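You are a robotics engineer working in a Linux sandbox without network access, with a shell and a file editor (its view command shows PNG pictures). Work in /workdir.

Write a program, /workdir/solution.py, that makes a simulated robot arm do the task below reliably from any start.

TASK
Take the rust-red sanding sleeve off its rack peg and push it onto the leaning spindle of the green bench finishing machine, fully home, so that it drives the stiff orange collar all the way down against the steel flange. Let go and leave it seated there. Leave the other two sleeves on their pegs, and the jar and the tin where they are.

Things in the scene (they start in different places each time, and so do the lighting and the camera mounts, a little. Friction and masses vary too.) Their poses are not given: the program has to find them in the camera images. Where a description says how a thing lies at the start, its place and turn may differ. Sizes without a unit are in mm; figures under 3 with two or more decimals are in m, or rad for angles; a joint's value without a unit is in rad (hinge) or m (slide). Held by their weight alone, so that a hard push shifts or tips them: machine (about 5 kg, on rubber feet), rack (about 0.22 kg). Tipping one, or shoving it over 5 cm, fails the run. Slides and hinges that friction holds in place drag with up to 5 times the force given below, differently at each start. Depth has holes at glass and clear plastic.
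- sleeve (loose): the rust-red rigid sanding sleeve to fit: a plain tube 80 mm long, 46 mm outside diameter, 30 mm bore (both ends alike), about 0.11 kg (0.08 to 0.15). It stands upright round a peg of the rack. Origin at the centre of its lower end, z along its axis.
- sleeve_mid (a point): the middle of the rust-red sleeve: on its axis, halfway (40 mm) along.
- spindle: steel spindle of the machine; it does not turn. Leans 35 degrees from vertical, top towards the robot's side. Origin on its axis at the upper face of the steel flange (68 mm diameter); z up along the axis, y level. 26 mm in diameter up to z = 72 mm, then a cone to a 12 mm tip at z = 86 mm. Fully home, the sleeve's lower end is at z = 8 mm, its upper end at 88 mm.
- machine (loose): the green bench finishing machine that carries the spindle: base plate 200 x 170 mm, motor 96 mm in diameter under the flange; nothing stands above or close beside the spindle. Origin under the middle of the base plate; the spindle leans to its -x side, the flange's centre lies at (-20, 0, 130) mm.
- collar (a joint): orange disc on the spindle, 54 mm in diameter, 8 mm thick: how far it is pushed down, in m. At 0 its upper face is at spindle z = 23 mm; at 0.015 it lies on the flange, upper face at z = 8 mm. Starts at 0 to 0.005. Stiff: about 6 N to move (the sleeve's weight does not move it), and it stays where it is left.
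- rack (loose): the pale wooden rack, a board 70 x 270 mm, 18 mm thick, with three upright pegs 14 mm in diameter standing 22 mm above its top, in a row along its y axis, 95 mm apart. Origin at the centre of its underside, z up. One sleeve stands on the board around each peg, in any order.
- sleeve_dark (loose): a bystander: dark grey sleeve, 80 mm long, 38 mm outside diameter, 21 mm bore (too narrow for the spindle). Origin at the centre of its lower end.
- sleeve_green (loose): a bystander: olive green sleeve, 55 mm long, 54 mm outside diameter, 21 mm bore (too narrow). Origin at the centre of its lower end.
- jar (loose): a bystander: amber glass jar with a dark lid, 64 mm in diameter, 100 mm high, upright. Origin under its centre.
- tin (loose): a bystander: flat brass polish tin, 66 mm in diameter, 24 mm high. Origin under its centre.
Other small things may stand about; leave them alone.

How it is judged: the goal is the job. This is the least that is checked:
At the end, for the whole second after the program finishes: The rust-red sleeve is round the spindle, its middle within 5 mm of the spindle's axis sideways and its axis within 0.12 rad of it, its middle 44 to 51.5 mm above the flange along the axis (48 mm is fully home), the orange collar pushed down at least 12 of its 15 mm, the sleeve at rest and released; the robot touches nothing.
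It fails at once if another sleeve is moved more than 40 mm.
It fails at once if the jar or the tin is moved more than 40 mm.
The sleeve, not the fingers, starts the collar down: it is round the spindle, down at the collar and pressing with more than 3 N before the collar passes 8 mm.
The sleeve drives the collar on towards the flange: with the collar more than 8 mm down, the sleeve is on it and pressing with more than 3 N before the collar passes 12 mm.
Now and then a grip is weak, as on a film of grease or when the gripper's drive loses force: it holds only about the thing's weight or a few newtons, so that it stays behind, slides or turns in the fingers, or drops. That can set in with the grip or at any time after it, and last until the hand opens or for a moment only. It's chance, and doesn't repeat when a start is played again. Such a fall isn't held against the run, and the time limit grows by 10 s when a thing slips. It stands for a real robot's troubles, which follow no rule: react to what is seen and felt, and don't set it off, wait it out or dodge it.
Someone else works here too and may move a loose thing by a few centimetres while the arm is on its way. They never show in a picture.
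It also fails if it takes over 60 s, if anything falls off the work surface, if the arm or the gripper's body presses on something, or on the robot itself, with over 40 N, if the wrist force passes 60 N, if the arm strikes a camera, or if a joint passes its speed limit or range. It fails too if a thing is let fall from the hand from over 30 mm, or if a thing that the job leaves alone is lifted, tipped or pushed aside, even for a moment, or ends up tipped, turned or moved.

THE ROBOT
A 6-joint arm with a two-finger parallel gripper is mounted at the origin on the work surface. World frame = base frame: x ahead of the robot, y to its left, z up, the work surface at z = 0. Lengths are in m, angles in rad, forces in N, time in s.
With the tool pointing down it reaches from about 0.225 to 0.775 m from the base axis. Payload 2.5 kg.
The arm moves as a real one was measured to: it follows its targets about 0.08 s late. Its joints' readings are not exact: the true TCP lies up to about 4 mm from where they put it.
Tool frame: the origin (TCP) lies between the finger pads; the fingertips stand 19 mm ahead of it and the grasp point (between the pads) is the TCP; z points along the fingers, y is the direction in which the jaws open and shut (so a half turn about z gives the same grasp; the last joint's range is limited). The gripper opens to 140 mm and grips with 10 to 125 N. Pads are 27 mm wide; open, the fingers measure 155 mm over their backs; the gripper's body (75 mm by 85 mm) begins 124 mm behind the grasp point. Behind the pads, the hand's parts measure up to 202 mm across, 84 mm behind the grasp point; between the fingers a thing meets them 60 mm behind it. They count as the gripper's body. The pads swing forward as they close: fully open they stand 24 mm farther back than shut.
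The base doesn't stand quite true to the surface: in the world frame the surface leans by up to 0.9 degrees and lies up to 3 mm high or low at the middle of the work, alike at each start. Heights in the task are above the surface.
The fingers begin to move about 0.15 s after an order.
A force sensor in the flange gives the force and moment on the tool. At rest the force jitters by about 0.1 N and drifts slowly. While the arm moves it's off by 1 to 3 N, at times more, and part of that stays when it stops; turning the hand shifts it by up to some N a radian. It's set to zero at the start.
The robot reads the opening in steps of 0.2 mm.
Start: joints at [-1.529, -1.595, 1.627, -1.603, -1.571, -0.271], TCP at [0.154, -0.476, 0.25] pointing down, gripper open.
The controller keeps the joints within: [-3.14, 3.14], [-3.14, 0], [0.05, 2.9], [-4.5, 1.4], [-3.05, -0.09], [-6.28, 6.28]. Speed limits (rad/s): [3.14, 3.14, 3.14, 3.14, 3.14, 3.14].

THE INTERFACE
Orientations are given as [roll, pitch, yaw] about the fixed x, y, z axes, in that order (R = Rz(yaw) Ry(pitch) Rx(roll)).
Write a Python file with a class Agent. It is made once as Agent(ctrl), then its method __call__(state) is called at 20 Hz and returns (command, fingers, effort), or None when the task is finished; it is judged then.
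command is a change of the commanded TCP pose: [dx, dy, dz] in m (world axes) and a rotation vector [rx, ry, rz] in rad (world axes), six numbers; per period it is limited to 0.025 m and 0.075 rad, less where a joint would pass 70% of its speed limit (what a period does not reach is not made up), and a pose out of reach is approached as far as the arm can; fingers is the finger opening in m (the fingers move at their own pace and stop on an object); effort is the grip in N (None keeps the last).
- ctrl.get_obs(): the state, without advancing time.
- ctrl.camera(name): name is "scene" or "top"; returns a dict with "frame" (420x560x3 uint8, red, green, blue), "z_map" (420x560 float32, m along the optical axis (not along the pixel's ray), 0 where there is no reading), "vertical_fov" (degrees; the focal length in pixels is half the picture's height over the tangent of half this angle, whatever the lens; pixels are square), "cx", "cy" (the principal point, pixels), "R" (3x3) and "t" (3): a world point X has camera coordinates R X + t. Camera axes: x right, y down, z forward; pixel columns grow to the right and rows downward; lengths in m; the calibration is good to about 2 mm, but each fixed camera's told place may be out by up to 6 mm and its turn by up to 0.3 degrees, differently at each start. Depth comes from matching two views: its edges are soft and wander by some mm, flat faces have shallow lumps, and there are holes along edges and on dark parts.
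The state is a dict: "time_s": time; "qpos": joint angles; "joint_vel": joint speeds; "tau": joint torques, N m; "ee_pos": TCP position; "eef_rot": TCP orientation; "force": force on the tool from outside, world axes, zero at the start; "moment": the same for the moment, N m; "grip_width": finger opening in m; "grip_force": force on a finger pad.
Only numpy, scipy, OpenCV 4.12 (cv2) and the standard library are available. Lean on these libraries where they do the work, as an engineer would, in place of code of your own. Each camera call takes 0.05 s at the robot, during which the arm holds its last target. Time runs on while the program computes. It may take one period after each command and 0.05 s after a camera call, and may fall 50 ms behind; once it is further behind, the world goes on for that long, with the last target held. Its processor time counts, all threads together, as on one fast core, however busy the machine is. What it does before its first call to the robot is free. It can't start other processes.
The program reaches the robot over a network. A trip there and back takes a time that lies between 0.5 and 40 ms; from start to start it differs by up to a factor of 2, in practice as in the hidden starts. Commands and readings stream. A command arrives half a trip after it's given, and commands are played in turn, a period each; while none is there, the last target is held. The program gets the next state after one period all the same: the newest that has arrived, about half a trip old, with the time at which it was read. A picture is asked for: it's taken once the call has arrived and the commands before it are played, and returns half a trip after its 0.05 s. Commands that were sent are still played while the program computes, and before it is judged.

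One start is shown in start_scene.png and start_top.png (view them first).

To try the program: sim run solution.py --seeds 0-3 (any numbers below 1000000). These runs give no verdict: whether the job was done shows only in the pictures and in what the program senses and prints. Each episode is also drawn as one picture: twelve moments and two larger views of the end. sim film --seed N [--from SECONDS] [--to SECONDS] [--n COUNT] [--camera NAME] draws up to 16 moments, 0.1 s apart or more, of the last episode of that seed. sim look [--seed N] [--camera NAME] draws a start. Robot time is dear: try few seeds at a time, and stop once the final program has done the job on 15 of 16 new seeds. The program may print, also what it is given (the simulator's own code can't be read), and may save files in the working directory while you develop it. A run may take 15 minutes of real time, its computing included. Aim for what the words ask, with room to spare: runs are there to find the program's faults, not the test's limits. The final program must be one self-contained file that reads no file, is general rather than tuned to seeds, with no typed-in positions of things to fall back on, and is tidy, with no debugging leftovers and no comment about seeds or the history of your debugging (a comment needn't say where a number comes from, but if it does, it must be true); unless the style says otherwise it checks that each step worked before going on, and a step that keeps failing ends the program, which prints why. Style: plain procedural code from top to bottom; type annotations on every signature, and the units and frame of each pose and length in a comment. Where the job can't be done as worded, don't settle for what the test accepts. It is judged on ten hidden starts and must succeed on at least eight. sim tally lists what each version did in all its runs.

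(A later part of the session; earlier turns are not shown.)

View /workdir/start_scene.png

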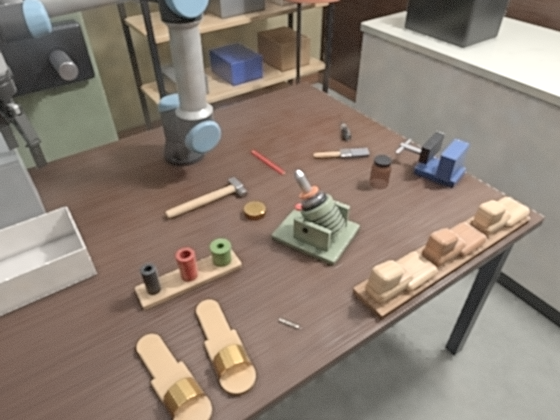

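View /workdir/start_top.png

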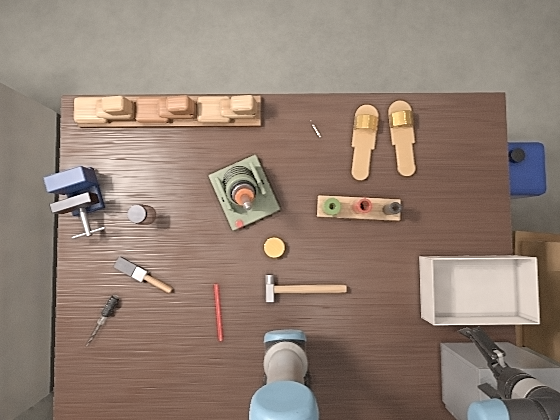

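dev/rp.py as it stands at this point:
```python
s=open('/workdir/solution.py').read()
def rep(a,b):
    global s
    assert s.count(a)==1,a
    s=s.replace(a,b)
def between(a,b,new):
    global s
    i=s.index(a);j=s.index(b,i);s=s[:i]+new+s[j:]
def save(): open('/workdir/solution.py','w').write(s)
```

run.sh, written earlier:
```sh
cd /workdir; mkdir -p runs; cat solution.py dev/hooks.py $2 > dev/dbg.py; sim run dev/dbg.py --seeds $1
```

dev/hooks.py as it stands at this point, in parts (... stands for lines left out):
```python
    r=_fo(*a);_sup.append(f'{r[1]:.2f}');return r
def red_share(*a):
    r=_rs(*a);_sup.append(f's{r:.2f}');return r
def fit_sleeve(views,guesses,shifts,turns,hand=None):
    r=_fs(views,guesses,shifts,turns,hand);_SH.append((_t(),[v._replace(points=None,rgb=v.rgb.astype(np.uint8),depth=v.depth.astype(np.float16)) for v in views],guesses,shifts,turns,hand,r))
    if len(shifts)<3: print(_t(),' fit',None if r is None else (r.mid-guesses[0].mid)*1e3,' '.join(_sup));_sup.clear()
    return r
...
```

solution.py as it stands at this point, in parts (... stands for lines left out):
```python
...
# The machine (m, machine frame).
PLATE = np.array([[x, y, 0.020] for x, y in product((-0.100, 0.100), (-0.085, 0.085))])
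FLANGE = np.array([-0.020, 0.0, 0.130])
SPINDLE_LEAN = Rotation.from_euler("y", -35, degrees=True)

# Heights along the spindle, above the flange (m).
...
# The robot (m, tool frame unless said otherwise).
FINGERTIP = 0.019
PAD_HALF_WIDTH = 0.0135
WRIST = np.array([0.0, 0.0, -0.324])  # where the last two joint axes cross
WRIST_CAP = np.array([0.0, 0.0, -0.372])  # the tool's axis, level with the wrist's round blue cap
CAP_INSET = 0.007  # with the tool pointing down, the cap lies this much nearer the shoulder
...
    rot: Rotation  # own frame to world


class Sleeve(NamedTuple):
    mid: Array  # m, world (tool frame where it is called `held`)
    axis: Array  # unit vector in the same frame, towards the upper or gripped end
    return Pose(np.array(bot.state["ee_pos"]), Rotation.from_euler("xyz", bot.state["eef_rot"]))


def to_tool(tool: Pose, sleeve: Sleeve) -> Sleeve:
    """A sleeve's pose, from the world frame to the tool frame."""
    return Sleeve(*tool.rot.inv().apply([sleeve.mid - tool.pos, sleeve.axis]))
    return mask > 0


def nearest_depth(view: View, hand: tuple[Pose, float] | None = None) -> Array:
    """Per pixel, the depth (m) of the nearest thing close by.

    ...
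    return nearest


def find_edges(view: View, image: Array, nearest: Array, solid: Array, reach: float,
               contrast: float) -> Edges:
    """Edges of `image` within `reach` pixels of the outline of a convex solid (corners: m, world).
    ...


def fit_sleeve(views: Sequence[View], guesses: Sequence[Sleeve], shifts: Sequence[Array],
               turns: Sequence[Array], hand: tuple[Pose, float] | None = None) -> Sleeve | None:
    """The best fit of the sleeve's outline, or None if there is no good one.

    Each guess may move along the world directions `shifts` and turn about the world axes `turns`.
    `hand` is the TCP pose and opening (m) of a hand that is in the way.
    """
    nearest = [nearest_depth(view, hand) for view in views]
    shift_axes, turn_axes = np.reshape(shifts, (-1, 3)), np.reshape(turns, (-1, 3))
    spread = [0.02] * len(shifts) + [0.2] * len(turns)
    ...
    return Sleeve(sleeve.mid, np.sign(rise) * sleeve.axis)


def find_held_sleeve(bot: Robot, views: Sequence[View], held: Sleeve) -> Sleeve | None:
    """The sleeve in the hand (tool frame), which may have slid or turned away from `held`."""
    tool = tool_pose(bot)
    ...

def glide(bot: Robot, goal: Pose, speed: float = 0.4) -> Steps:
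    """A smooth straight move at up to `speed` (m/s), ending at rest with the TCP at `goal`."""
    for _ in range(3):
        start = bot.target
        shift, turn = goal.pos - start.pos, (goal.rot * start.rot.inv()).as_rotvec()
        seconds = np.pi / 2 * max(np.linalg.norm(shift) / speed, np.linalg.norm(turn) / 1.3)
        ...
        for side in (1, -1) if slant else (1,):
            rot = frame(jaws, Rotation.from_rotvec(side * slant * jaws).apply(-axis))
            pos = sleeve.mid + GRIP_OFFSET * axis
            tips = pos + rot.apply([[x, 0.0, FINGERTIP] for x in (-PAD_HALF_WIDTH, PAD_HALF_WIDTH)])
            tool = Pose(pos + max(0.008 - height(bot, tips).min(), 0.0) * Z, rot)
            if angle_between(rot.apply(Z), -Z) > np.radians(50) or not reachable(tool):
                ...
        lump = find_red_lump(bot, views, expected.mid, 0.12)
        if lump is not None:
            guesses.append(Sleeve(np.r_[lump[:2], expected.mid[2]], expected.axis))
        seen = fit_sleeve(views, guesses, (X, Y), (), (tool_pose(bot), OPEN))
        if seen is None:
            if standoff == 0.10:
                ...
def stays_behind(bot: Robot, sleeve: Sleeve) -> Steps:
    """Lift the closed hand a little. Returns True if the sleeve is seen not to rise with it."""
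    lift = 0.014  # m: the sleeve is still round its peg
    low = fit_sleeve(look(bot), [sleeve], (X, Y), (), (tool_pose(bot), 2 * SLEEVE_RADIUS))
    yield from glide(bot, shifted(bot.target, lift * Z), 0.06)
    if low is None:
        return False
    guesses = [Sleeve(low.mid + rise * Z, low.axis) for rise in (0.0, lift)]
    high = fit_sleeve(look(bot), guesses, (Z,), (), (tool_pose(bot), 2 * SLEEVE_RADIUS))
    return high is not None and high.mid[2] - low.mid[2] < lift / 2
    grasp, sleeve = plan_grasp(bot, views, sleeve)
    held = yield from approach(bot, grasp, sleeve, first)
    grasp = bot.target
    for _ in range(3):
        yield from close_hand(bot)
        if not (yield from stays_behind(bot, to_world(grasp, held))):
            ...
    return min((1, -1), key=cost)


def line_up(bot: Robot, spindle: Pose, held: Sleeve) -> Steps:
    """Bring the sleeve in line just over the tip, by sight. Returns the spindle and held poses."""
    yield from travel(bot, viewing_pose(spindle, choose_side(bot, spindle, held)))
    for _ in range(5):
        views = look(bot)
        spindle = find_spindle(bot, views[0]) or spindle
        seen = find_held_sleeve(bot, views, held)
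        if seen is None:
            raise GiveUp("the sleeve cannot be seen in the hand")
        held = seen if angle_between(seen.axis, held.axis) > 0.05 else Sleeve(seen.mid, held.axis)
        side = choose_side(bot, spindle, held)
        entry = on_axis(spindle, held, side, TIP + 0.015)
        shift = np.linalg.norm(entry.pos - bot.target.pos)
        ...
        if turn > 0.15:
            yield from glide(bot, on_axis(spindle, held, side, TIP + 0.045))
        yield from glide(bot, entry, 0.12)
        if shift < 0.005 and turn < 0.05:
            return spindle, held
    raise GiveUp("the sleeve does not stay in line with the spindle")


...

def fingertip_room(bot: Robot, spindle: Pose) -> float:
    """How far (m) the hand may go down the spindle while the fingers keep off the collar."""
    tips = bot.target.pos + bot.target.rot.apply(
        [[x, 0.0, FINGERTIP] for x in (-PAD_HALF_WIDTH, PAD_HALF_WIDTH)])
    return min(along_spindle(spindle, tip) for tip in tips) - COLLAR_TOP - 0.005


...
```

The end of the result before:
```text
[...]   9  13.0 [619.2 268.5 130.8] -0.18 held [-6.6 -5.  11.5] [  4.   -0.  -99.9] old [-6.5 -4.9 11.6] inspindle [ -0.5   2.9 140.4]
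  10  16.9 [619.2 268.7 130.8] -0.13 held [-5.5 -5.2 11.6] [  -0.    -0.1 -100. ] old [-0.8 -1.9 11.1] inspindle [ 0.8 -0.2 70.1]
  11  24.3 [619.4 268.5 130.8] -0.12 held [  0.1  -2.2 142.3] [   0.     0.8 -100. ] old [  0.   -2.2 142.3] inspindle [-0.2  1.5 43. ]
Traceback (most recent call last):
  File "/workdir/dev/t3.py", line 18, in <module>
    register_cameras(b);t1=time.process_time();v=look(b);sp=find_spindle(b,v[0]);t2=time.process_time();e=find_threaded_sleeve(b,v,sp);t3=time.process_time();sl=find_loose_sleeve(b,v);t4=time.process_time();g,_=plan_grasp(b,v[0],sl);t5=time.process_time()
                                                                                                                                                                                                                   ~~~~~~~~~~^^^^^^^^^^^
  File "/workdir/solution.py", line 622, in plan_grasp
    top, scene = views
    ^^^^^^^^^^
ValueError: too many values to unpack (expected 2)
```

```bash
cd /workdir/dev; cat > ed4.py <<'E'
from rp import *
between("def nearest_depth(","def find_edges(",'''def nearest_depth(view: View, hand: Hand | None = None, ignore: Array | None = None) -> Array:
    """Per pixel, the depth (m) of the nearest thing close by.

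    It is 0 behind the nearer finger of `hand`, which the depth map misses, and over the convex
    solid `ignore` (corners: m, world).
    """
    nearest = cv2.erode(view.depth, np.ones((5, 5), np.uint8))
    if hand is not None:
        tool, opening = hand
        sideways = tool.rot.inv().apply(view.camera.pos - tool.pos)[1]
        if abs(sideways) > opening / 2:
            half = PAD_HALF_WIDTH + 0.004
            faces = np.sign(sideways) * (opening / 2 + np.array([-0.002, 0.014]))
            pad = list(product((-half, half), faces, (-0.06, FINGERTIP + 0.004)))  # m, tool frame
            nearest[silhouette(view, project(view, transform(tool, pad)))] = 0.0
    if ignore is not None:
        nearest[silhouette(view, project(view, ignore))] = 0.0
    return nearest


''')
rep('''class Sleeve(NamedTuple)''','''class Hand(NamedTuple):
    tool: Pose
    opening: float  # m


class Sleeve(NamedTuple)''')
rep('''turns: Sequence[Array], hand: tuple[Pose, float] | None = None) -> Sleeve | None:''','''turns: Sequence[Array], hand: Hand | None = None,
               ignore: Array | None = None) -> Sleeve | None:''')
rep('''    `hand` is the TCP pose and opening (m) of a hand that is in the way.
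''','''    Edges behind the fingers of `hand` or over the solid `ignore` (m, world) are not used.
''')
rep("nearest_depth(view, hand) for","nearest_depth(view, hand, ignore) for")
between("def find_held_sleeve(","# ------",'''def find_held_sleeve(bot: Robot, views: Sequence[View], held: Sleeve, slack: float) -> Sleeve | None:
    """The sleeve in the hand (tool frame), which may have slid or turned away from `held`.

    A turn of less than `slack` (rad) is taken for an error of measurement.
    """
    hand = hand_now(bot)
    jaws = hand.tool.rot.apply(Y)
    expected = to_world(hand.tool, held)
    guesses = [expected]
    lump = find_red_lump(bot, views, hand.tool.pos, 0.1)
    if lump is not None:
        guesses += [Sleeve(lump, Rotation.from_rotvec(turn * jaws).apply(expected.axis))
                    for turn in (-0.7, 0.0, 0.7)]
    sleeve = fit_sleeve(views, guesses, (X, Y, Z), (jaws,), hand)
    if sleeve is not None and angle_between(sleeve.axis, expected.axis) < slack:
        sleeve = fit_sleeve(views, [Sleeve(sleeve.mid, expected.axis)], (X, Y, Z), (), hand)
    return None if sleeve is None else to_tool(hand.tool, sleeve)


def find_threaded_sleeve(bot: Robot, views: Sequence[View], spindle: Pose) -> float | None:
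    """Height (m) above the flange of the sleeve's lower end; None if it is not on the spindle."""
    axis = spindle.rot.apply(Z)
    guesses = [Sleeve(spindle.pos + (end + SLEEVE_LENGTH / 2) * axis, axis)
               for end in (HOME, COLLAR_TOP, 2 * COLLAR_TOP)]
    collar = cylinder(spindle.pos + HOME * axis, axis, COLLAR_RADIUS + 0.004, 0.03)  # alike in colour
    sleeve = fit_sleeve(views, guesses, (X, Y, Z), (), hand_now(bot), collar)
    if sleeve is None or np.linalg.norm(np.cross(sleeve.mid - spindle.pos, axis)) > 0.009:
        return None
    return along_spindle(spindle, sleeve.mid) - SLEEVE_LENGTH / 2


''')
rep('''def to_tool(''','''def hand_now(bot: Robot) -> Hand:
    return Hand(tool_pose(bot), bot.state["grip_width"])


def to_tool(''')
rep("SPINDLE_LEAN =","COLLAR_RADIUS = 0.027\nSPINDLE_LEAN =")
import rp
rp.s=rp.s.replace("(tool_pose(bot), 2 * SLEEVE_RADIUS)","hand_now(bot)").replace("(tool_pose(bot), OPEN)","hand_now(bot)")
rep("def line_up(bot: Robot, spindle: Pose, held: Sleeve)","def line_up(bot: Robot, spindle: Pose, held: Sleeve, slack: float)")
rep('''by sight. Returns the spindle and held poses."""''','''by sight. Returns the spindle and held poses.

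    The hand makes up for a turn of the sleeve in the fingers if it is over `slack` (rad).
    """''')
rep('''        seen = find_held_sleeve(bot, views, held)
        if seen is None:
            raise GiveUp("the sleeve cannot be seen in the hand")
        held = seen if angle_between(seen.axis, held.axis) > 0.05 else Sleeve(seen.mid, held.axis)
''','''        seen = find_held_sleeve(bot, views, held, slack)
        if seen is None:
            yield from hold(bot, 0.2)
            continue
        held = seen
''')
rep("if shift < 0.005 and turn < 0.05:","if shift < 0.006 and turn < 0.15:")
rep('"the sleeve does not stay in line with the spindle"','"the held sleeve is not seen to stay in line with the spindle"')
rep('''    for _ in range(3):
        spindle, held = yield from line_up(bot, spindle, held)''','''    for slack in (0.13, 0.04, 0.04):
        spindle, held = yield from line_up(bot, spindle, held, slack)''')
rep("tips = pos + rot.apply([[x, 0.0, FINGERTIP] for x in (-PAD_HALF_WIDTH, PAD_HALF_WIDTH)])","tips = transform(Pose(pos, rot), TIP_CORNERS)")
rep('''    tips = bot.target.pos + bot.target.rot.apply(
        [[x, 0.0, FINGERTIP] for x in (-PAD_HALF_WIDTH, PAD_HALF_WIDTH)])
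''','''    tips = transform(bot.target, TIP_CORNERS)
''')
rep("WRIST = np","TIP_CORNERS = np.array([[-PAD_HALF_WIDTH, 0.0, FINGERTIP], [PAD_HALF_WIDTH, 0.0, FINGERTIP]])\nWRIST = np")
save()
E
python3 ed4.py; sed -i 's/turns,hand=None):/turns,hand=None,ignore=None):/; s/r=_fs(views,guesses,shifts,turns,hand)/r=_fs(views,guesses,shifts,turns,hand,ignore)/' hooks.py
cat > inj_drop.py <<'E'

def INJECT(s,st,r):
    d=s.__dict__.setdefault('inj',{'n':0})
    if d['n']==0 and s.bot.carrying and st['ee_pos'][2]>.2:
        d.setdefault('t',st['time_s']);d.setdefault('dt',np.random.default_rng(int(abs(st['ee_pos'][0])*1e6)).uniform(.9,2.2))
        if st['time_s']>d['t']+d['dt']: d['n']=1;print(_t(),'INJECT drop at',st['ee_pos']*1e3)
    if 0<d['n']<7: d['n']+=1;return r[0],.052,r[2]
    return r
E
rm ../runs/*; bash run.sh 8-11 dev/inj_drop.py | grep -v "^      0.0"
```

```text
seed 8: ran (17.73 s, 0.27 s of it while the program computed)
  peaks (forces smoothed over 0.04 s; joint_speed as a share of its limit): {'wrist_N': 22.87, 'joint_speed': 0.6}
  printed:
      3.7 register_hand [-3.7  0.8 -0. ] 0.92
      3.7  fit [-0.5  0.   0. ] 0.58 0.59 s0.84
      4.6  fit [ 0.5 -0.2  0. ] 0.49 0.49 s0.79
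      6.6  feel 12.0 went 12.0 side 0.0 Fa 0.7 Fl 0.9 False 
      7.5  fit [ 1.5 -0.7  0. ] 0.39 s0.75
      8.3  fit [ 0.   0.  13.8] 0.32 0.32 s0.71
     11.0 INJECT drop at [520.1  91.2 281.4]
     11.2 GRIPFORCE 9.923632012348152 0.04508
     11.3 find_spindle P[612.1 149.4 130. ] [  0.2 -34.9  20.4] 0.89 0.48
     11.3 find_held_sleeve None 0.04 s0.34
    the sleeve slipped out of the hand
     11.6 GRIPFORCE 0.0 0.03588
     15.7 find_spindle P[612.1 149.5 130. ] [  0.2 -34.9  20.5] 0.98 0.28
     15.7 find_threaded_sleeve None 0.12 0.13 0.04 s0.00
     16.2 find_loose_sleeve S[238.6 229.8  17.9] ax[-99.8  -6.4   0.2] 0.66 0.74 0.72 0.45 0.76 s1.00
    giving up: the sleeve lies where the hand cannot get at it
     16.2 saved /workdir/runs/2181944.pkl
seed 9: ran (23.43 s, 0.24 s of it while the program computed)
  peaks (forces smoothed over 0.04 s; joint_speed as a share of its limit): {'wrist_N': 24.72, 'joint_speed': 0.7}
  printed:
      3.9 register_hand [-9.3 -0.2 -0. ] 0.94
      3.9  fit [-0.1 -0.2  0. ] 0.74 0.74 s0.95
      4.9  fit [-0.2  0.1  0. ] 0.75 0.74 s0.96
      6.8  feel 12.0 went 12.0 side 0.0 Fa 0.4 Fl 1.4 False 
      7.8  fit [1.6 1.2 0. ] 0.39 s0.95
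      8.6  fit [ 0.   0.  12.9] 0.44 0.44 s0.96
     11.3 INJECT drop at [519.7  38.  282. ]
     11.5 GRIPFORCE 9.452635983382915 0.04508
    the sleeve slipped out of the hand
     11.9 GRIPFORCE 0.0 0.037950000000000005
     16.1 find_spindle P[553.6 194.4 131.1] [  0.5 -35.   20. ] 0.97 0.46
     16.1 find_threaded_sleeve None 0.18 0.18 0.09 s0.00
     16.6 find_loose_sleeve S[248.7 211.8  24. ] ax[ 91.2 -41.   -0.5] 0.74 0.83 0.52 0.73 0.75 s0.95
     16.6 plan_grasp P[235.9 217.6  33.4] [-180.   -29.7  -24.2] S[248.7 211.8  24. ] ax[-91.2  41.    0.5] 
    giving up: the arm cannot reach the pose it needs
     22.1 saved /workdir/runs/2182008.pkl
seed 10: ran (16.48 s, 0.28 s of it while the program computed)
  peaks (forces smoothed over 0.04 s; joint_speed as a share of its limit): {'wrist_N': 39.41, 'joint_speed': 0.35}
  printed:
      3.3 register_hand [-5.  -0.5 -0. ] 0.92
      3.3  fit [0.5 0.9 0. ] 0.62 0.62 s0.78
      4.3  fit [-0.1  0.1  0. ] 0.44 0.43 s0.75
      6.2  feel 12.0 went 12.0 side 0.0 Fa 0.5 Fl 0.8 False 
      7.2  fit None 0.19 s0.59
      9.7 INJECT drop at [ 444.8 -225.7  279.9]
      9.9 GRIPFORCE 48.841359826645615 0.0437
    the sleeve slipped out of the hand
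     10.3 GRIPFORCE 0.0 0.03243
     14.4 find_spindle P[509.6  92.5 130.6] [  0.5 -34.7  -3.4] 0.28 0.97
     14.4 find_threaded_sleeve None 0.12 0.13 0.10 s0.15
     14.9 find_loose_sleeve S[ 377.5 -172.2   22.4] ax[-54.1  84.1   0.8] 0.63 0.89 0.64 0.89 0.88 s0.90
    giving up: the sleeve lies where the hand cannot get at it
     14.9 saved /workdir/runs/2181907.pkl
seed 11: ran (24.9 s, 0.25 s of it while the program computed)
  peaks (forces smoothed over 0.04 s; joint_speed as a share of its limit): {'wrist_N': 21.85, 'joint_speed': 0.7}
  printed:
      3.2 register_hand [-1.1 -0.1 -0. ] 0.76
      3.2  fit [-0.3 -0.7  0. ] 0.66 0.64 s0.85
      4.2  fit [0.  0.1 0. ] 0.55 0.55 s0.84
      6.1  feel 12.0 went 12.0 side 0.0 Fa 0.5 Fl 1.1 False 
      7.1  fit [ 0.1 -2.   0. ] 0.39 s0.80
      7.9  fit [ 0.   0.  12.9] 0.37 0.37 s0.82
     10.8 INJECT drop at [381.   43.7 282.3]
     11.0 GRIPFORCE 49.321057714973904 0.0437
     11.3 find_spindle P[483.4  67.  130.3] [  0.1 -34.5  -7.5] 0.26 0.97
     11.3 find_held_sleeve S[106.9  13.1 129.4] ax[ 65.3  -0.  -75.8] 0.32 s0.72
    the sleeve slipped out of the hand
     11.5 GRIPFORCE 0.0 0.03197
     16.5 find_spindle P[483.5  66.9 130.3] [  0.1 -34.5  -7.4] 0.26 0.97
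     16.5 find_threaded_sleeve None 0.20 0.16 0.11 s0.21
     17.0 find_loose_sleeve S[ 91.1 191.7  23.5] ax[-63.4  77.3   0.7] 0.84 0.87 0.86 0.84 0.97 s1.00
     17.0 plan_grasp P[ 82.2 202.5  34.8] [180.  -44.6 -50.6] S[ 91.1 191.7  23.5] ax[-63.4  77.3   0.7] 
    giving up: the arm cannot reach the pose it needs
     23.6 saved /workdir/runs/2182032.pkl
seed 8 drawn, picture: /workdir/pics/film_25_8.png
seed 9 drawn, picture: /workdir/pics/film_25_9.png
seed 10 drawn, picture: /workdir/pics/film_25_10.png
seed 11 drawn, picture: /workdir/pics/film_25_11.png
4 run
```

View /workdir/pics/film_25_8.png

View /workdir/pics/film_25_10.png

```bash
cd /workdir; bash dev/run.sh 12-21 | grep -v "^      0.0" | grep -v -e " fit " -e find_spindle -e drawn
```

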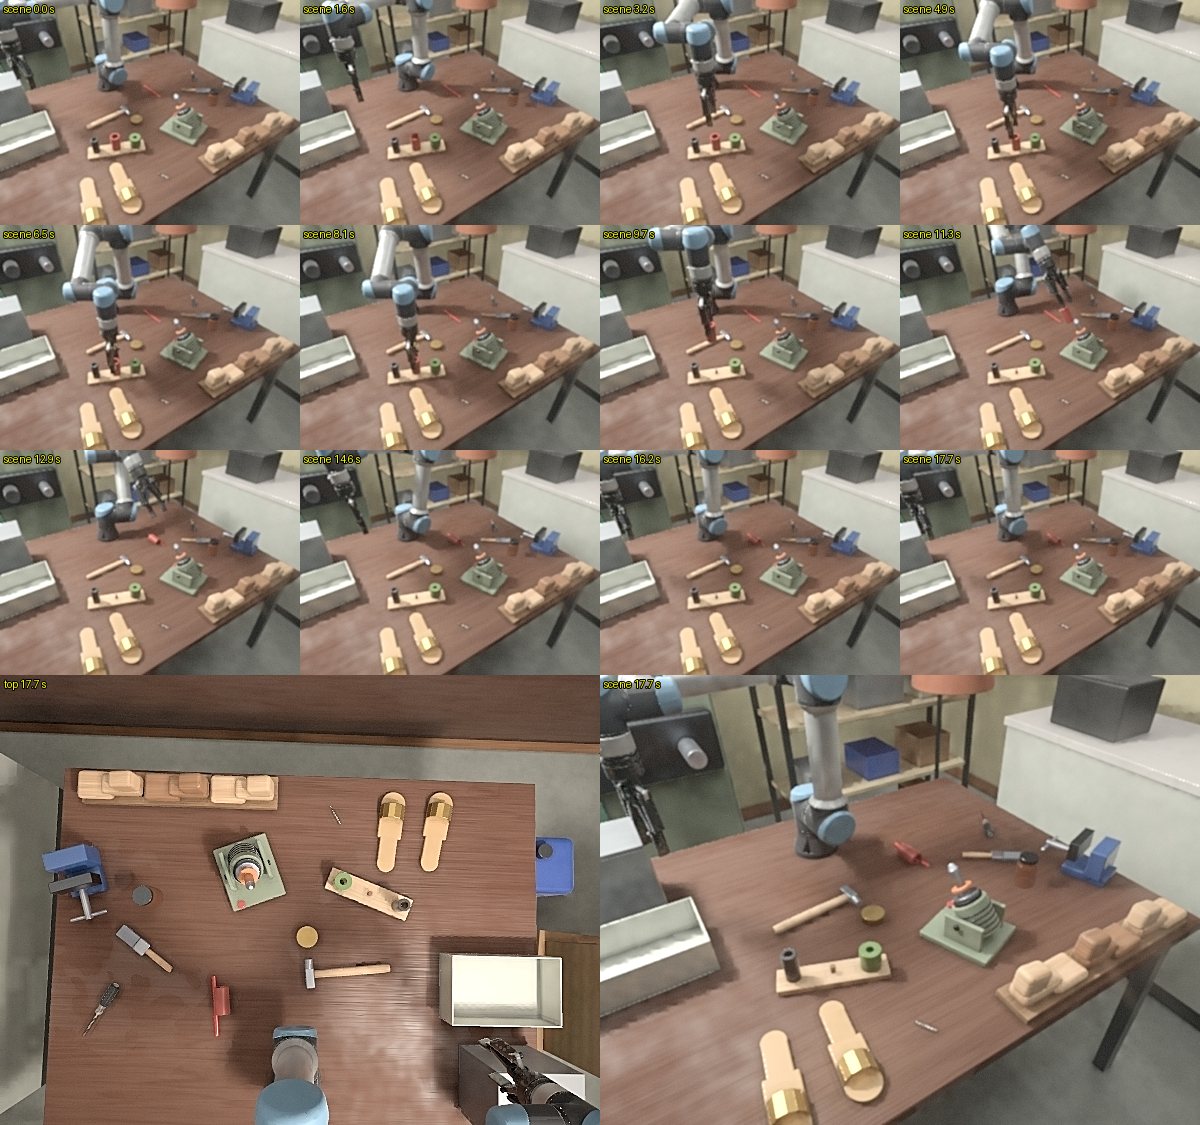

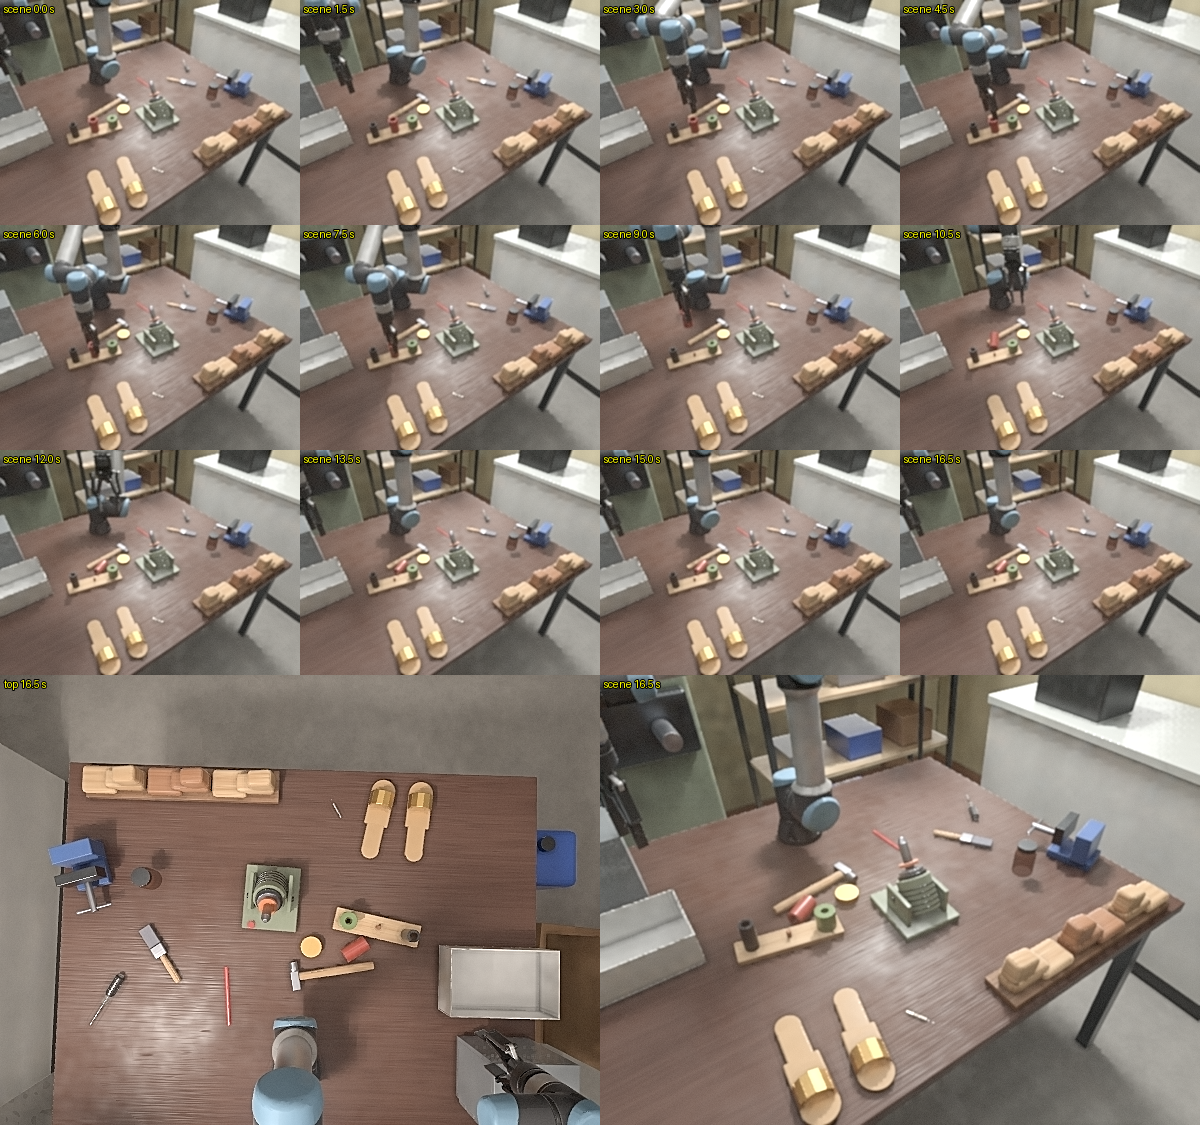

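```text
seed 12: ran (25.05 s, 0.39 s of it while the program computed)
  peaks (forces smoothed over 0.04 s; joint_speed as a share of its limit): {'wrist_N': 42.34, 'joint_speed': 0.34}
  printed:
      3.5 register_hand [-4.5 -3.  -0. ] 0.95
      6.5  feel 12.0 went 12.0 side 0.0 Fa 0.9 Fl 1.0 False 
     12.0 find_held_sleeve S[-5.9 -3.3 13.2] ax[  -0.    0. -100.] 0.69 0.68 0.69 0.69 s1.00 0.63 s1.00
     12.9 find_held_sleeve S[-5.8 -3.2 13. ] ax[  -0.    0. -100.] 0.68 0.68 0.68 0.68 s1.00 0.65 s1.00
     15.2  feel 33.0 went 33.0 side 0.0 Fa 0.8 Fl 1.2 False 
     16.5  feel 38.0 went 38.0 side 0.0 Fa 1.0 Fl 2.2 False 
     16.7 find_threaded_sleeve 30.6 0.47 0.47 0.47 s1.00
     21.0  feel 34.0 went 24.8 side 1.1 Fa 41.3 Fl 10.9 True [ 0 -1  0  0  0  0  0 12 12 12 12 12 12 12 32 39 41]
     23.5 find_threaded_sleeve 8.4 0.54 0.54 0.54 s0.96
    the sleeve is home, its lower end seen 8.4 mm above the flange
     23.5 saved /workdir/runs/2182621.pkl
seed 13: ran (26.43 s, 0.44 s of it while the program computed)
  peaks (forces smoothed over 0.04 s; joint_speed as a share of its limit): {'wrist_N': 42.41, 'joint_speed': 0.57}; upsets: ['machine was moved 32 mm at 12.7 s']
  printed:
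      3.7 register_hand [-8.1 -2.1 -0. ] 0.97
      6.6  feel 12.0 went 12.0 side 0.0 Fa 0.4 Fl 1.3 False 
      7.8 GRIPFORCE 30.257653773296624 0.044160000000000005
     11.2 GRIPFORCE 90.1992067097094 0.042550000000000004
     12.1 find_held_sleeve S[ 4.4  4.3 16.2] ax[   0.   -0. -100.] 0.67 0.67 0.66 0.68 s0.99 0.66 s0.98
     12.9 find_held_sleeve S[ 3.5  3.8 16.5] ax[   0.   -0. -100.] 0.66 0.66 0.66 0.67 s0.99 0.62 s0.98
     13.9 find_held_sleeve S[ 4.8  4.4 16.4] ax[   0.   -0. -100.] 0.65 0.65 0.65 0.66 s1.00 0.65 s0.98
     16.2  feel 33.0 went 33.0 side 0.0 Fa 1.4 Fl 1.1 False 
     17.6  feel 38.0 went 38.0 side 0.0 Fa 2.0 Fl 1.8 False 
     17.8 find_threaded_sleeve 29.1 0.46 0.44 0.44 s0.98
     22.4  feel 34.0 went 25.6 side 2.9 Fa 41.1 Fl 12.6 True [ 0  0  0  0  1  1  9 13 14 14 13 13 13 14 14 32 39 40]
     24.9 find_threaded_sleeve 5.3 0.55 0.55 0.55 s0.96
    the sleeve is home, its lower end seen 5.3 mm above the flange
     24.9 saved /workdir/runs/2182712.pkl
seed 14: ran (25.72 s, 0.41 s of it while the program computed)
  peaks (forces smoothed over 0.04 s; joint_speed as a share of its limit): {'wrist_N': 42.31, 'joint_speed': 0.29}
  printed:
      4.0 register_hand [-2.1 -4.6 -0. ] 0.94
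      7.0  feel 12.0 went 12.0 side 0.0 Fa 0.6 Fl 0.8 False 
      8.1 GRIPFORCE 48.107171403535176 0.04485
     12.1 find_held_sleeve S[-5.2 -3.5 16.9] ax[   0.   -0. -100.] 0.66 0.41 0.66 0.66 s1.00 0.66 s1.00
     13.0 find_held_sleeve S[-5.1 -3.9 17.1] ax[   0.   -0. -100.] 0.66 0.66 0.67 0.66 s1.00 0.66 s1.00
     15.2  feel 33.0 went 33.0 side 0.0 Fa 0.6 Fl 1.6 False 
     16.5  feel 38.0 went 38.0 side 0.0 Fa 0.2 Fl 1.6 False 
     16.7 find_threaded_sleeve 27.3 0.36 0.36 0.36 s1.00
     19.4 GRIPFORCE 89.85974416610134 0.04278
     21.7  feel 34.0 went 31.0 side 0.6 Fa 41.6 Fl 10.4 True [ 0  0  0  0  0  0  0  0  5  6 12 11 12 12 12 12 12 21 39  0]
     24.2 find_threaded_sleeve 4.7 0.53 0.53 0.53 s0.99
    the sleeve is home, its lower end seen 4.7 mm above the flange
     24.2 saved /workdir/runs/2182725.pkl
seed 15: ran (25.58 s, 0.39 s of it while the program computed)
  peaks (forces smoothed over 0.04 s; joint_speed as a share of its limit): {'wrist_N': 41.73, 'joint_speed': 0.31}
  printed:
      3.5 register_hand [-4.4 -0.1 -0. ] 0.87
      6.4  feel 12.0 went 12.0 side 0.0 Fa 0.2 Fl 1.0 False 
     12.5 find_held_sleeve S[-3.2 -6.7 12.3] ax[   0.   -0. -100.] 0.71 0.70 0.71 0.72 s1.00 0.70 s1.00
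     13.4 find_held_sleeve S[-3.3 -6.7 12.2] ax[   0.   -0. -100.] 0.70 0.71 0.70 0.71 s1.00 0.69 s1.00
     15.6  feel 33.0 went 33.0 side 0.0 Fa 1.7 Fl 1.8 False 
     17.0  feel 38.0 went 38.0 side 0.1 Fa 2.0 Fl 3.6 False 
     17.2 find_threaded_sleeve 30.6 0.55 0.55 0.55 s1.00
     21.6  feel 34.0 went 26.2 side 1.1 Fa 40.6 Fl 11.0 True [ 0  0  0  1  1  0  1  9  9  9  9  9  8  9 29 37 40]
     24.1 find_threaded_sleeve 8.0 0.54 0.55 0.45 s0.99
    the sleeve is home, its lower end seen 8.0 mm above the flange
     24.1 saved /workdir/runs/2182655.pkl
seed 16: ran (30.13 s, 0.53 s of it while the program computed)
  peaks (forces smoothed over 0.04 s; joint_speed as a share of its limit): {'wrist_N': 42.93, 'joint_speed': 0.36}; upsets: ['machine was moved 20 mm at 13.6 s']
  printed:
      3.8 register_hand [ 0.3  4.6 -0. ] 0.83
      6.8  feel 12.0 went 12.0 side 0.0 Fa 0.4 Fl 0.8 False 
     11.9 find_held_sleeve S[-3.2 -1.5 18.1] ax[   0.   -0. -100.] 0.70 0.45 0.69 0.70 s0.99 0.67 s0.98
     12.8 find_held_sleeve S[-3.8 -2.  18.2] ax[   0.   -0. -100.] 0.71 0.50 0.71 0.72 s0.99 0.72 s0.99
     15.1  feel 33.0 went 28.6 side 0.1 Fa 39.8 Fl 7.7 True 
     15.3 find_threaded_sleeve None 0.20 0.23 0.23 s0.41
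    the sleeve did not go onto the spindle: lining up again
     17.1 find_held_sleeve S[-3.1 -2.2 17.9] ax[  4.   -0.  -99.9] 0.68 0.43 0.68 0.68 s1.00
     18.1 find_held_sleeve S[-3.5 -2.  17.7] ax[  4.   -0.  -99.9] 0.69 0.66 0.69 0.69 s0.99 0.69 s0.99
     20.4  feel 33.0 went 33.0 side 0.0 Fa 0.1 Fl 1.2 False 
     21.6  feel 38.0 went 38.0 side 0.0 Fa 0.2 Fl 0.9 False 
     21.9 find_threaded_sleeve 29.7 0.48 0.48 0.49 s0.99
     26.2  feel 34.0 went 25.0 side 0.4 Fa 42.5 Fl 7.8 True [ 0  0  0 -1  0 11 12 12 12 12 12 12 12 12 13 34 41]
     28.6 find_threaded_sleeve 5.7 0.55 0.55 0.55 s0.99
    the sleeve is home, its lower end seen 5.7 mm above the flange
     28.6 saved /workdir/runs/2183290.pkl
seed 17: ran (24.88 s, 0.4 s of it while the program computed)
  peaks (forces smoothed over 0.04 s; joint_speed as a share of its limit): {'wrist_N': 43.34, 'joint_speed': 0.38}
  printed:
    the wrist cap is not in sight: going by the top camera's told place
      3.5 register_hand [0. 0. 0.] 0.45
      6.5  feel 12.0 went 12.0 side 0.0 Fa 0.6 Fl 1.0 False 
     11.7 find_held_sleeve S[ 5.2 -8.4 11. ] ax[  -0.    0. -100.] 0.66 0.37 0.66 0.66 s0.99 0.65 s0.98
     12.7 find_held_sleeve S[ 5.6 -8.  10.4] ax[  -0.    0. -100.] 0.60 0.43 0.59 0.60 s0.98 0.59 s0.97
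     15.0  feel 33.0 went 33.0 side 0.0 Fa 0.7 Fl 1.5 False 
     16.3  feel 38.0 went 38.0 side 0.0 Fa 0.8 Fl 1.1 False 
     16.5 find_threaded_sleeve 28.2 0.41 0.41 0.43 s0.99
     20.7  feel 33.4 went 25.4 side 0.8 Fa 42.5 Fl 12.2 True [ 0  0  0  0  0  0 12 12 12 12 12 11 11 12 12 39  0]
     23.3 find_threaded_sleeve 5.6 0.54 0.54 0.54 s0.97
    the sleeve is home, its lower end seen 5.6 mm above the flange
     23.3 saved /workdir/runs/2183149.pkl
seed 18: ran (25.25 s, 0.38 s of it while the program computed)
  peaks (forces smoothed over 0.04 s; joint_speed as a share of its limit): {'wrist_N': 42.24, 'joint_speed': 0.29}
  printed:
      3.4 register_hand [-5.3 -0.8 -0. ] 0.88
      6.3  feel 12.0 went 12.0 side 0.0 Fa 0.4 Fl 1.1 False 
     11.9 find_held_sleeve S[-2.4 -4.1 11.2] ax[   0.   -0. -100.] 0.66 0.64 0.64 0.66 s0.99 0.60 s0.98
     12.8 find_held_sleeve S[-2.6 -4.2 12.4] ax[   0.   -0. -100.] 0.67 0.68 0.68 0.68 s0.99 0.66 s0.98
     15.1  feel 33.0 went 33.0 side 0.0 Fa 1.2 Fl 1.0 False 
     16.4  feel 38.0 went 38.0 side 0.0 Fa 1.2 Fl 1.4 False 
     16.6 find_threaded_sleeve 29.1 0.44 0.45 0.44 s0.99
     21.2  feel 34.0 went 27.1 side 0.5 Fa 41.9 Fl 8.4 True [ 0  0  1  1  1  0  0 13 12 12 12 12 13 12 12 20 34 40]
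     23.7 find_threaded_sleeve 3.5 0.50 0.50 0.36 s0.91
    the sleeve is home, its lower end seen 3.5 mm above the flange
     23.7 saved /workdir/runs/2183245.pkl
seed 19: ran (24.62 s, 0.29 s of it while the program computed)
  peaks (forces smoothed over 0.04 s; joint_speed as a share of its limit): {'wrist_N': 43.86, 'joint_speed': 0.32}
  printed:
      3.3 register_hand [-11.8  -4.8  -0. ] 0.80
      6.2  feel 12.0 went 12.0 side 0.0 Fa 0.7 Fl 1.0 False 
     11.7 find_held_sleeve S[-4.  -3.1 11.5] ax[   0.   -0. -100.] 0.68 0.66 0.68 0.68 s0.99 0.65 s0.99
     12.6 find_held_sleeve S[-4.7 -2.9 11.7] ax[   0.   -0. -100.] 0.61 0.51 0.61 0.62 s0.99 0.63 s1.00
     14.9  feel 33.0 went 33.0 side 0.0 Fa 1.0 Fl 1.6 False 
     16.2  feel 38.0 went 38.0 side 0.0 Fa 1.2 Fl 1.3 False 
     16.4 find_threaded_sleeve 30.2 0.51 0.50 0.51 s1.00
     20.7  feel 34.0 went 25.5 side 0.4 Fa 42.8 Fl 8.5 True [ 0  1  0  0 -1 11 11 11 11 11 11 11 11 12 11 32 42]
     23.1 find_threaded_sleeve 6.7 0.55 0.54 0.54 s0.99
    the sleeve is home, its lower end seen 6.7 mm above the flange
     23.1 saved /workdir/runs/2183241.pkl
seed 20: stopped at 60.00 s: out of time (60.0 s, 0.64 s of it while the program computed)
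  peaks (forces smoothed over 0.04 s; joint_speed as a share of its limit): {'wrist_N': 44.68, 'joint_speed': 0.7}; upsets: ['machine was moved 26 mm at 12.7 s']
  printed:
      3.1 register_hand [-3.4  6.8 -0. ] 0.72
      6.1  feel 12.0 went 12.0 side 0.0 Fa 0.5 Fl 0.7 False 
     12.1 find_held_sleeve S[ 4.8  6.9 17.6] ax[   0.   -0. -100.] 0.67 0.68 0.68 0.68 s1.00 0.68 s1.00
     13.0 find_held_sleeve S[ 5.1  8.  18.3] ax[   0.   -0. -100.] 0.68 0.68 0.69 0.70 s1.00 0.66 s1.00
     13.8 find_held_sleeve S[ 6.2  8.1 18.5] ax[   0.   -0. -100.] 0.69 0.69 0.66 0.67 s1.00 0.66 s1.00
     16.2  feel 33.0 went 33.0 side 0.1 Fa 5.8 Fl 8.2 False 
     17.8  feel 38.0 went 38.0 side 2.2 Fa 18.6 Fl 11.5 False 
     18.0 find_threaded_sleeve 30.8 0.45 0.46 0.46 s1.00
     23.8  feel 34.0 went 30.6 side 1.1 Fa 41.0 Fl 7.0 True [-1  0  0 -1  0  0 -1  6 13 13 12 12 12 12 12 12 23 28 32 36 38 40 41]
     26.3 find_threaded_sleeve None 0.49 0.49 0.49 s0.92
     30.6 find_loose_sleeve S[496.2 279.6 162.9] ax[-73.4   6.9  67.5] 0.67 0.78 0.77 0.55 0.83 s0.92
     30.6 plan_grasp P[485.9 280.6 172.4] [180.  -47.5  -5.4] S[496.2 279.6 162.9] ax[-73.4   6.9  67.5] 
     38.4  feel 12.0 went 12.0 side 0.0 Fa 0.5 Fl 1.0 False 
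     43.2 find_held_sleeve S[-1.1 -8.8 14.8] ax[ 58.   -0.  -81.5] 0.66 0.63 0.61 0.48 s0.99
     48.2 find_held_sleeve S[11.9  7.  23. ] ax[ 58.   -0.  -81.5] 0.48 0.49 0.48 0.47 s1.00 0.46 s0.98
     49.0 find_held_sleeve S[11.3  6.5 23.7] ax[ 58.   -0.  -81.5] 0.50 0.49 0.49 0.50 s1.00 0.49 s0.99
     51.4  feel 33.0 went 33.0 side 0.0 Fa 0.7 Fl 1.2 False 
     52.8  feel 38.0 went 38.0 side 0.8 Fa 2.7 Fl 8.8 False 
     53.0 find_threaded_sleeve 31.8 0.27 0.35 0.32 s0.93
     58.0  feel 31.4 went 31.3 side 1.1 Fa 42.4 Fl 5.3 True [ 0  0  0  0  1  1  1  1  1  1  1  1  1  1  8 25 33 39 36 41]
seed 21: ran (25.82 s, 0.36 s of it while the program computed)
  peaks (forces smoothed over 0.04 s; joint_speed as a share of its limit): {'wrist_N': 40.98, 'joint_speed': 0.31}
  printed:
      3.4 register_hand [-8.3 -6.9 -0. ] 0.62
      6.4  feel 12.0 went 12.0 side 0.0 Fa 0.4 Fl 1.4 False 
     12.7 find_held_sleeve S[-3.1 -2.3 12.1] ax[   0.   -0. -100.] 0.66 0.60 0.67 0.66 s1.00 0.66 s1.00
     13.6 find_held_sleeve S[-3.1 -2.5 11.3] ax[   0.   -0. -100.] 0.66 0.64 0.67 0.67 s0.98 0.66 s0.98
     15.9  feel 33.0 went 33.0 side 0.0 Fa 2.7 Fl 2.0 False 
     17.3  feel 38.0 went 38.0 side 0.0 Fa 1.6 Fl 3.1 False 
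     17.5 find_threaded_sleeve 30.3 0.38 0.52 0.52 s0.99
     21.8  feel 34.0 went 25.2 side 1.2 Fa 41.2 Fl 11.6 True [ 0  0  0  0  0  1 11 12 12 12 12 12 12 12 20 38 40]
     24.3 find_threaded_sleeve 8.1 0.51 0.50 0.43 s0.96
    the sleeve is home, its lower end seen 8.1 mm above the flange
     24.3 saved /workdir/runs/2183756.pkl
10 run
```

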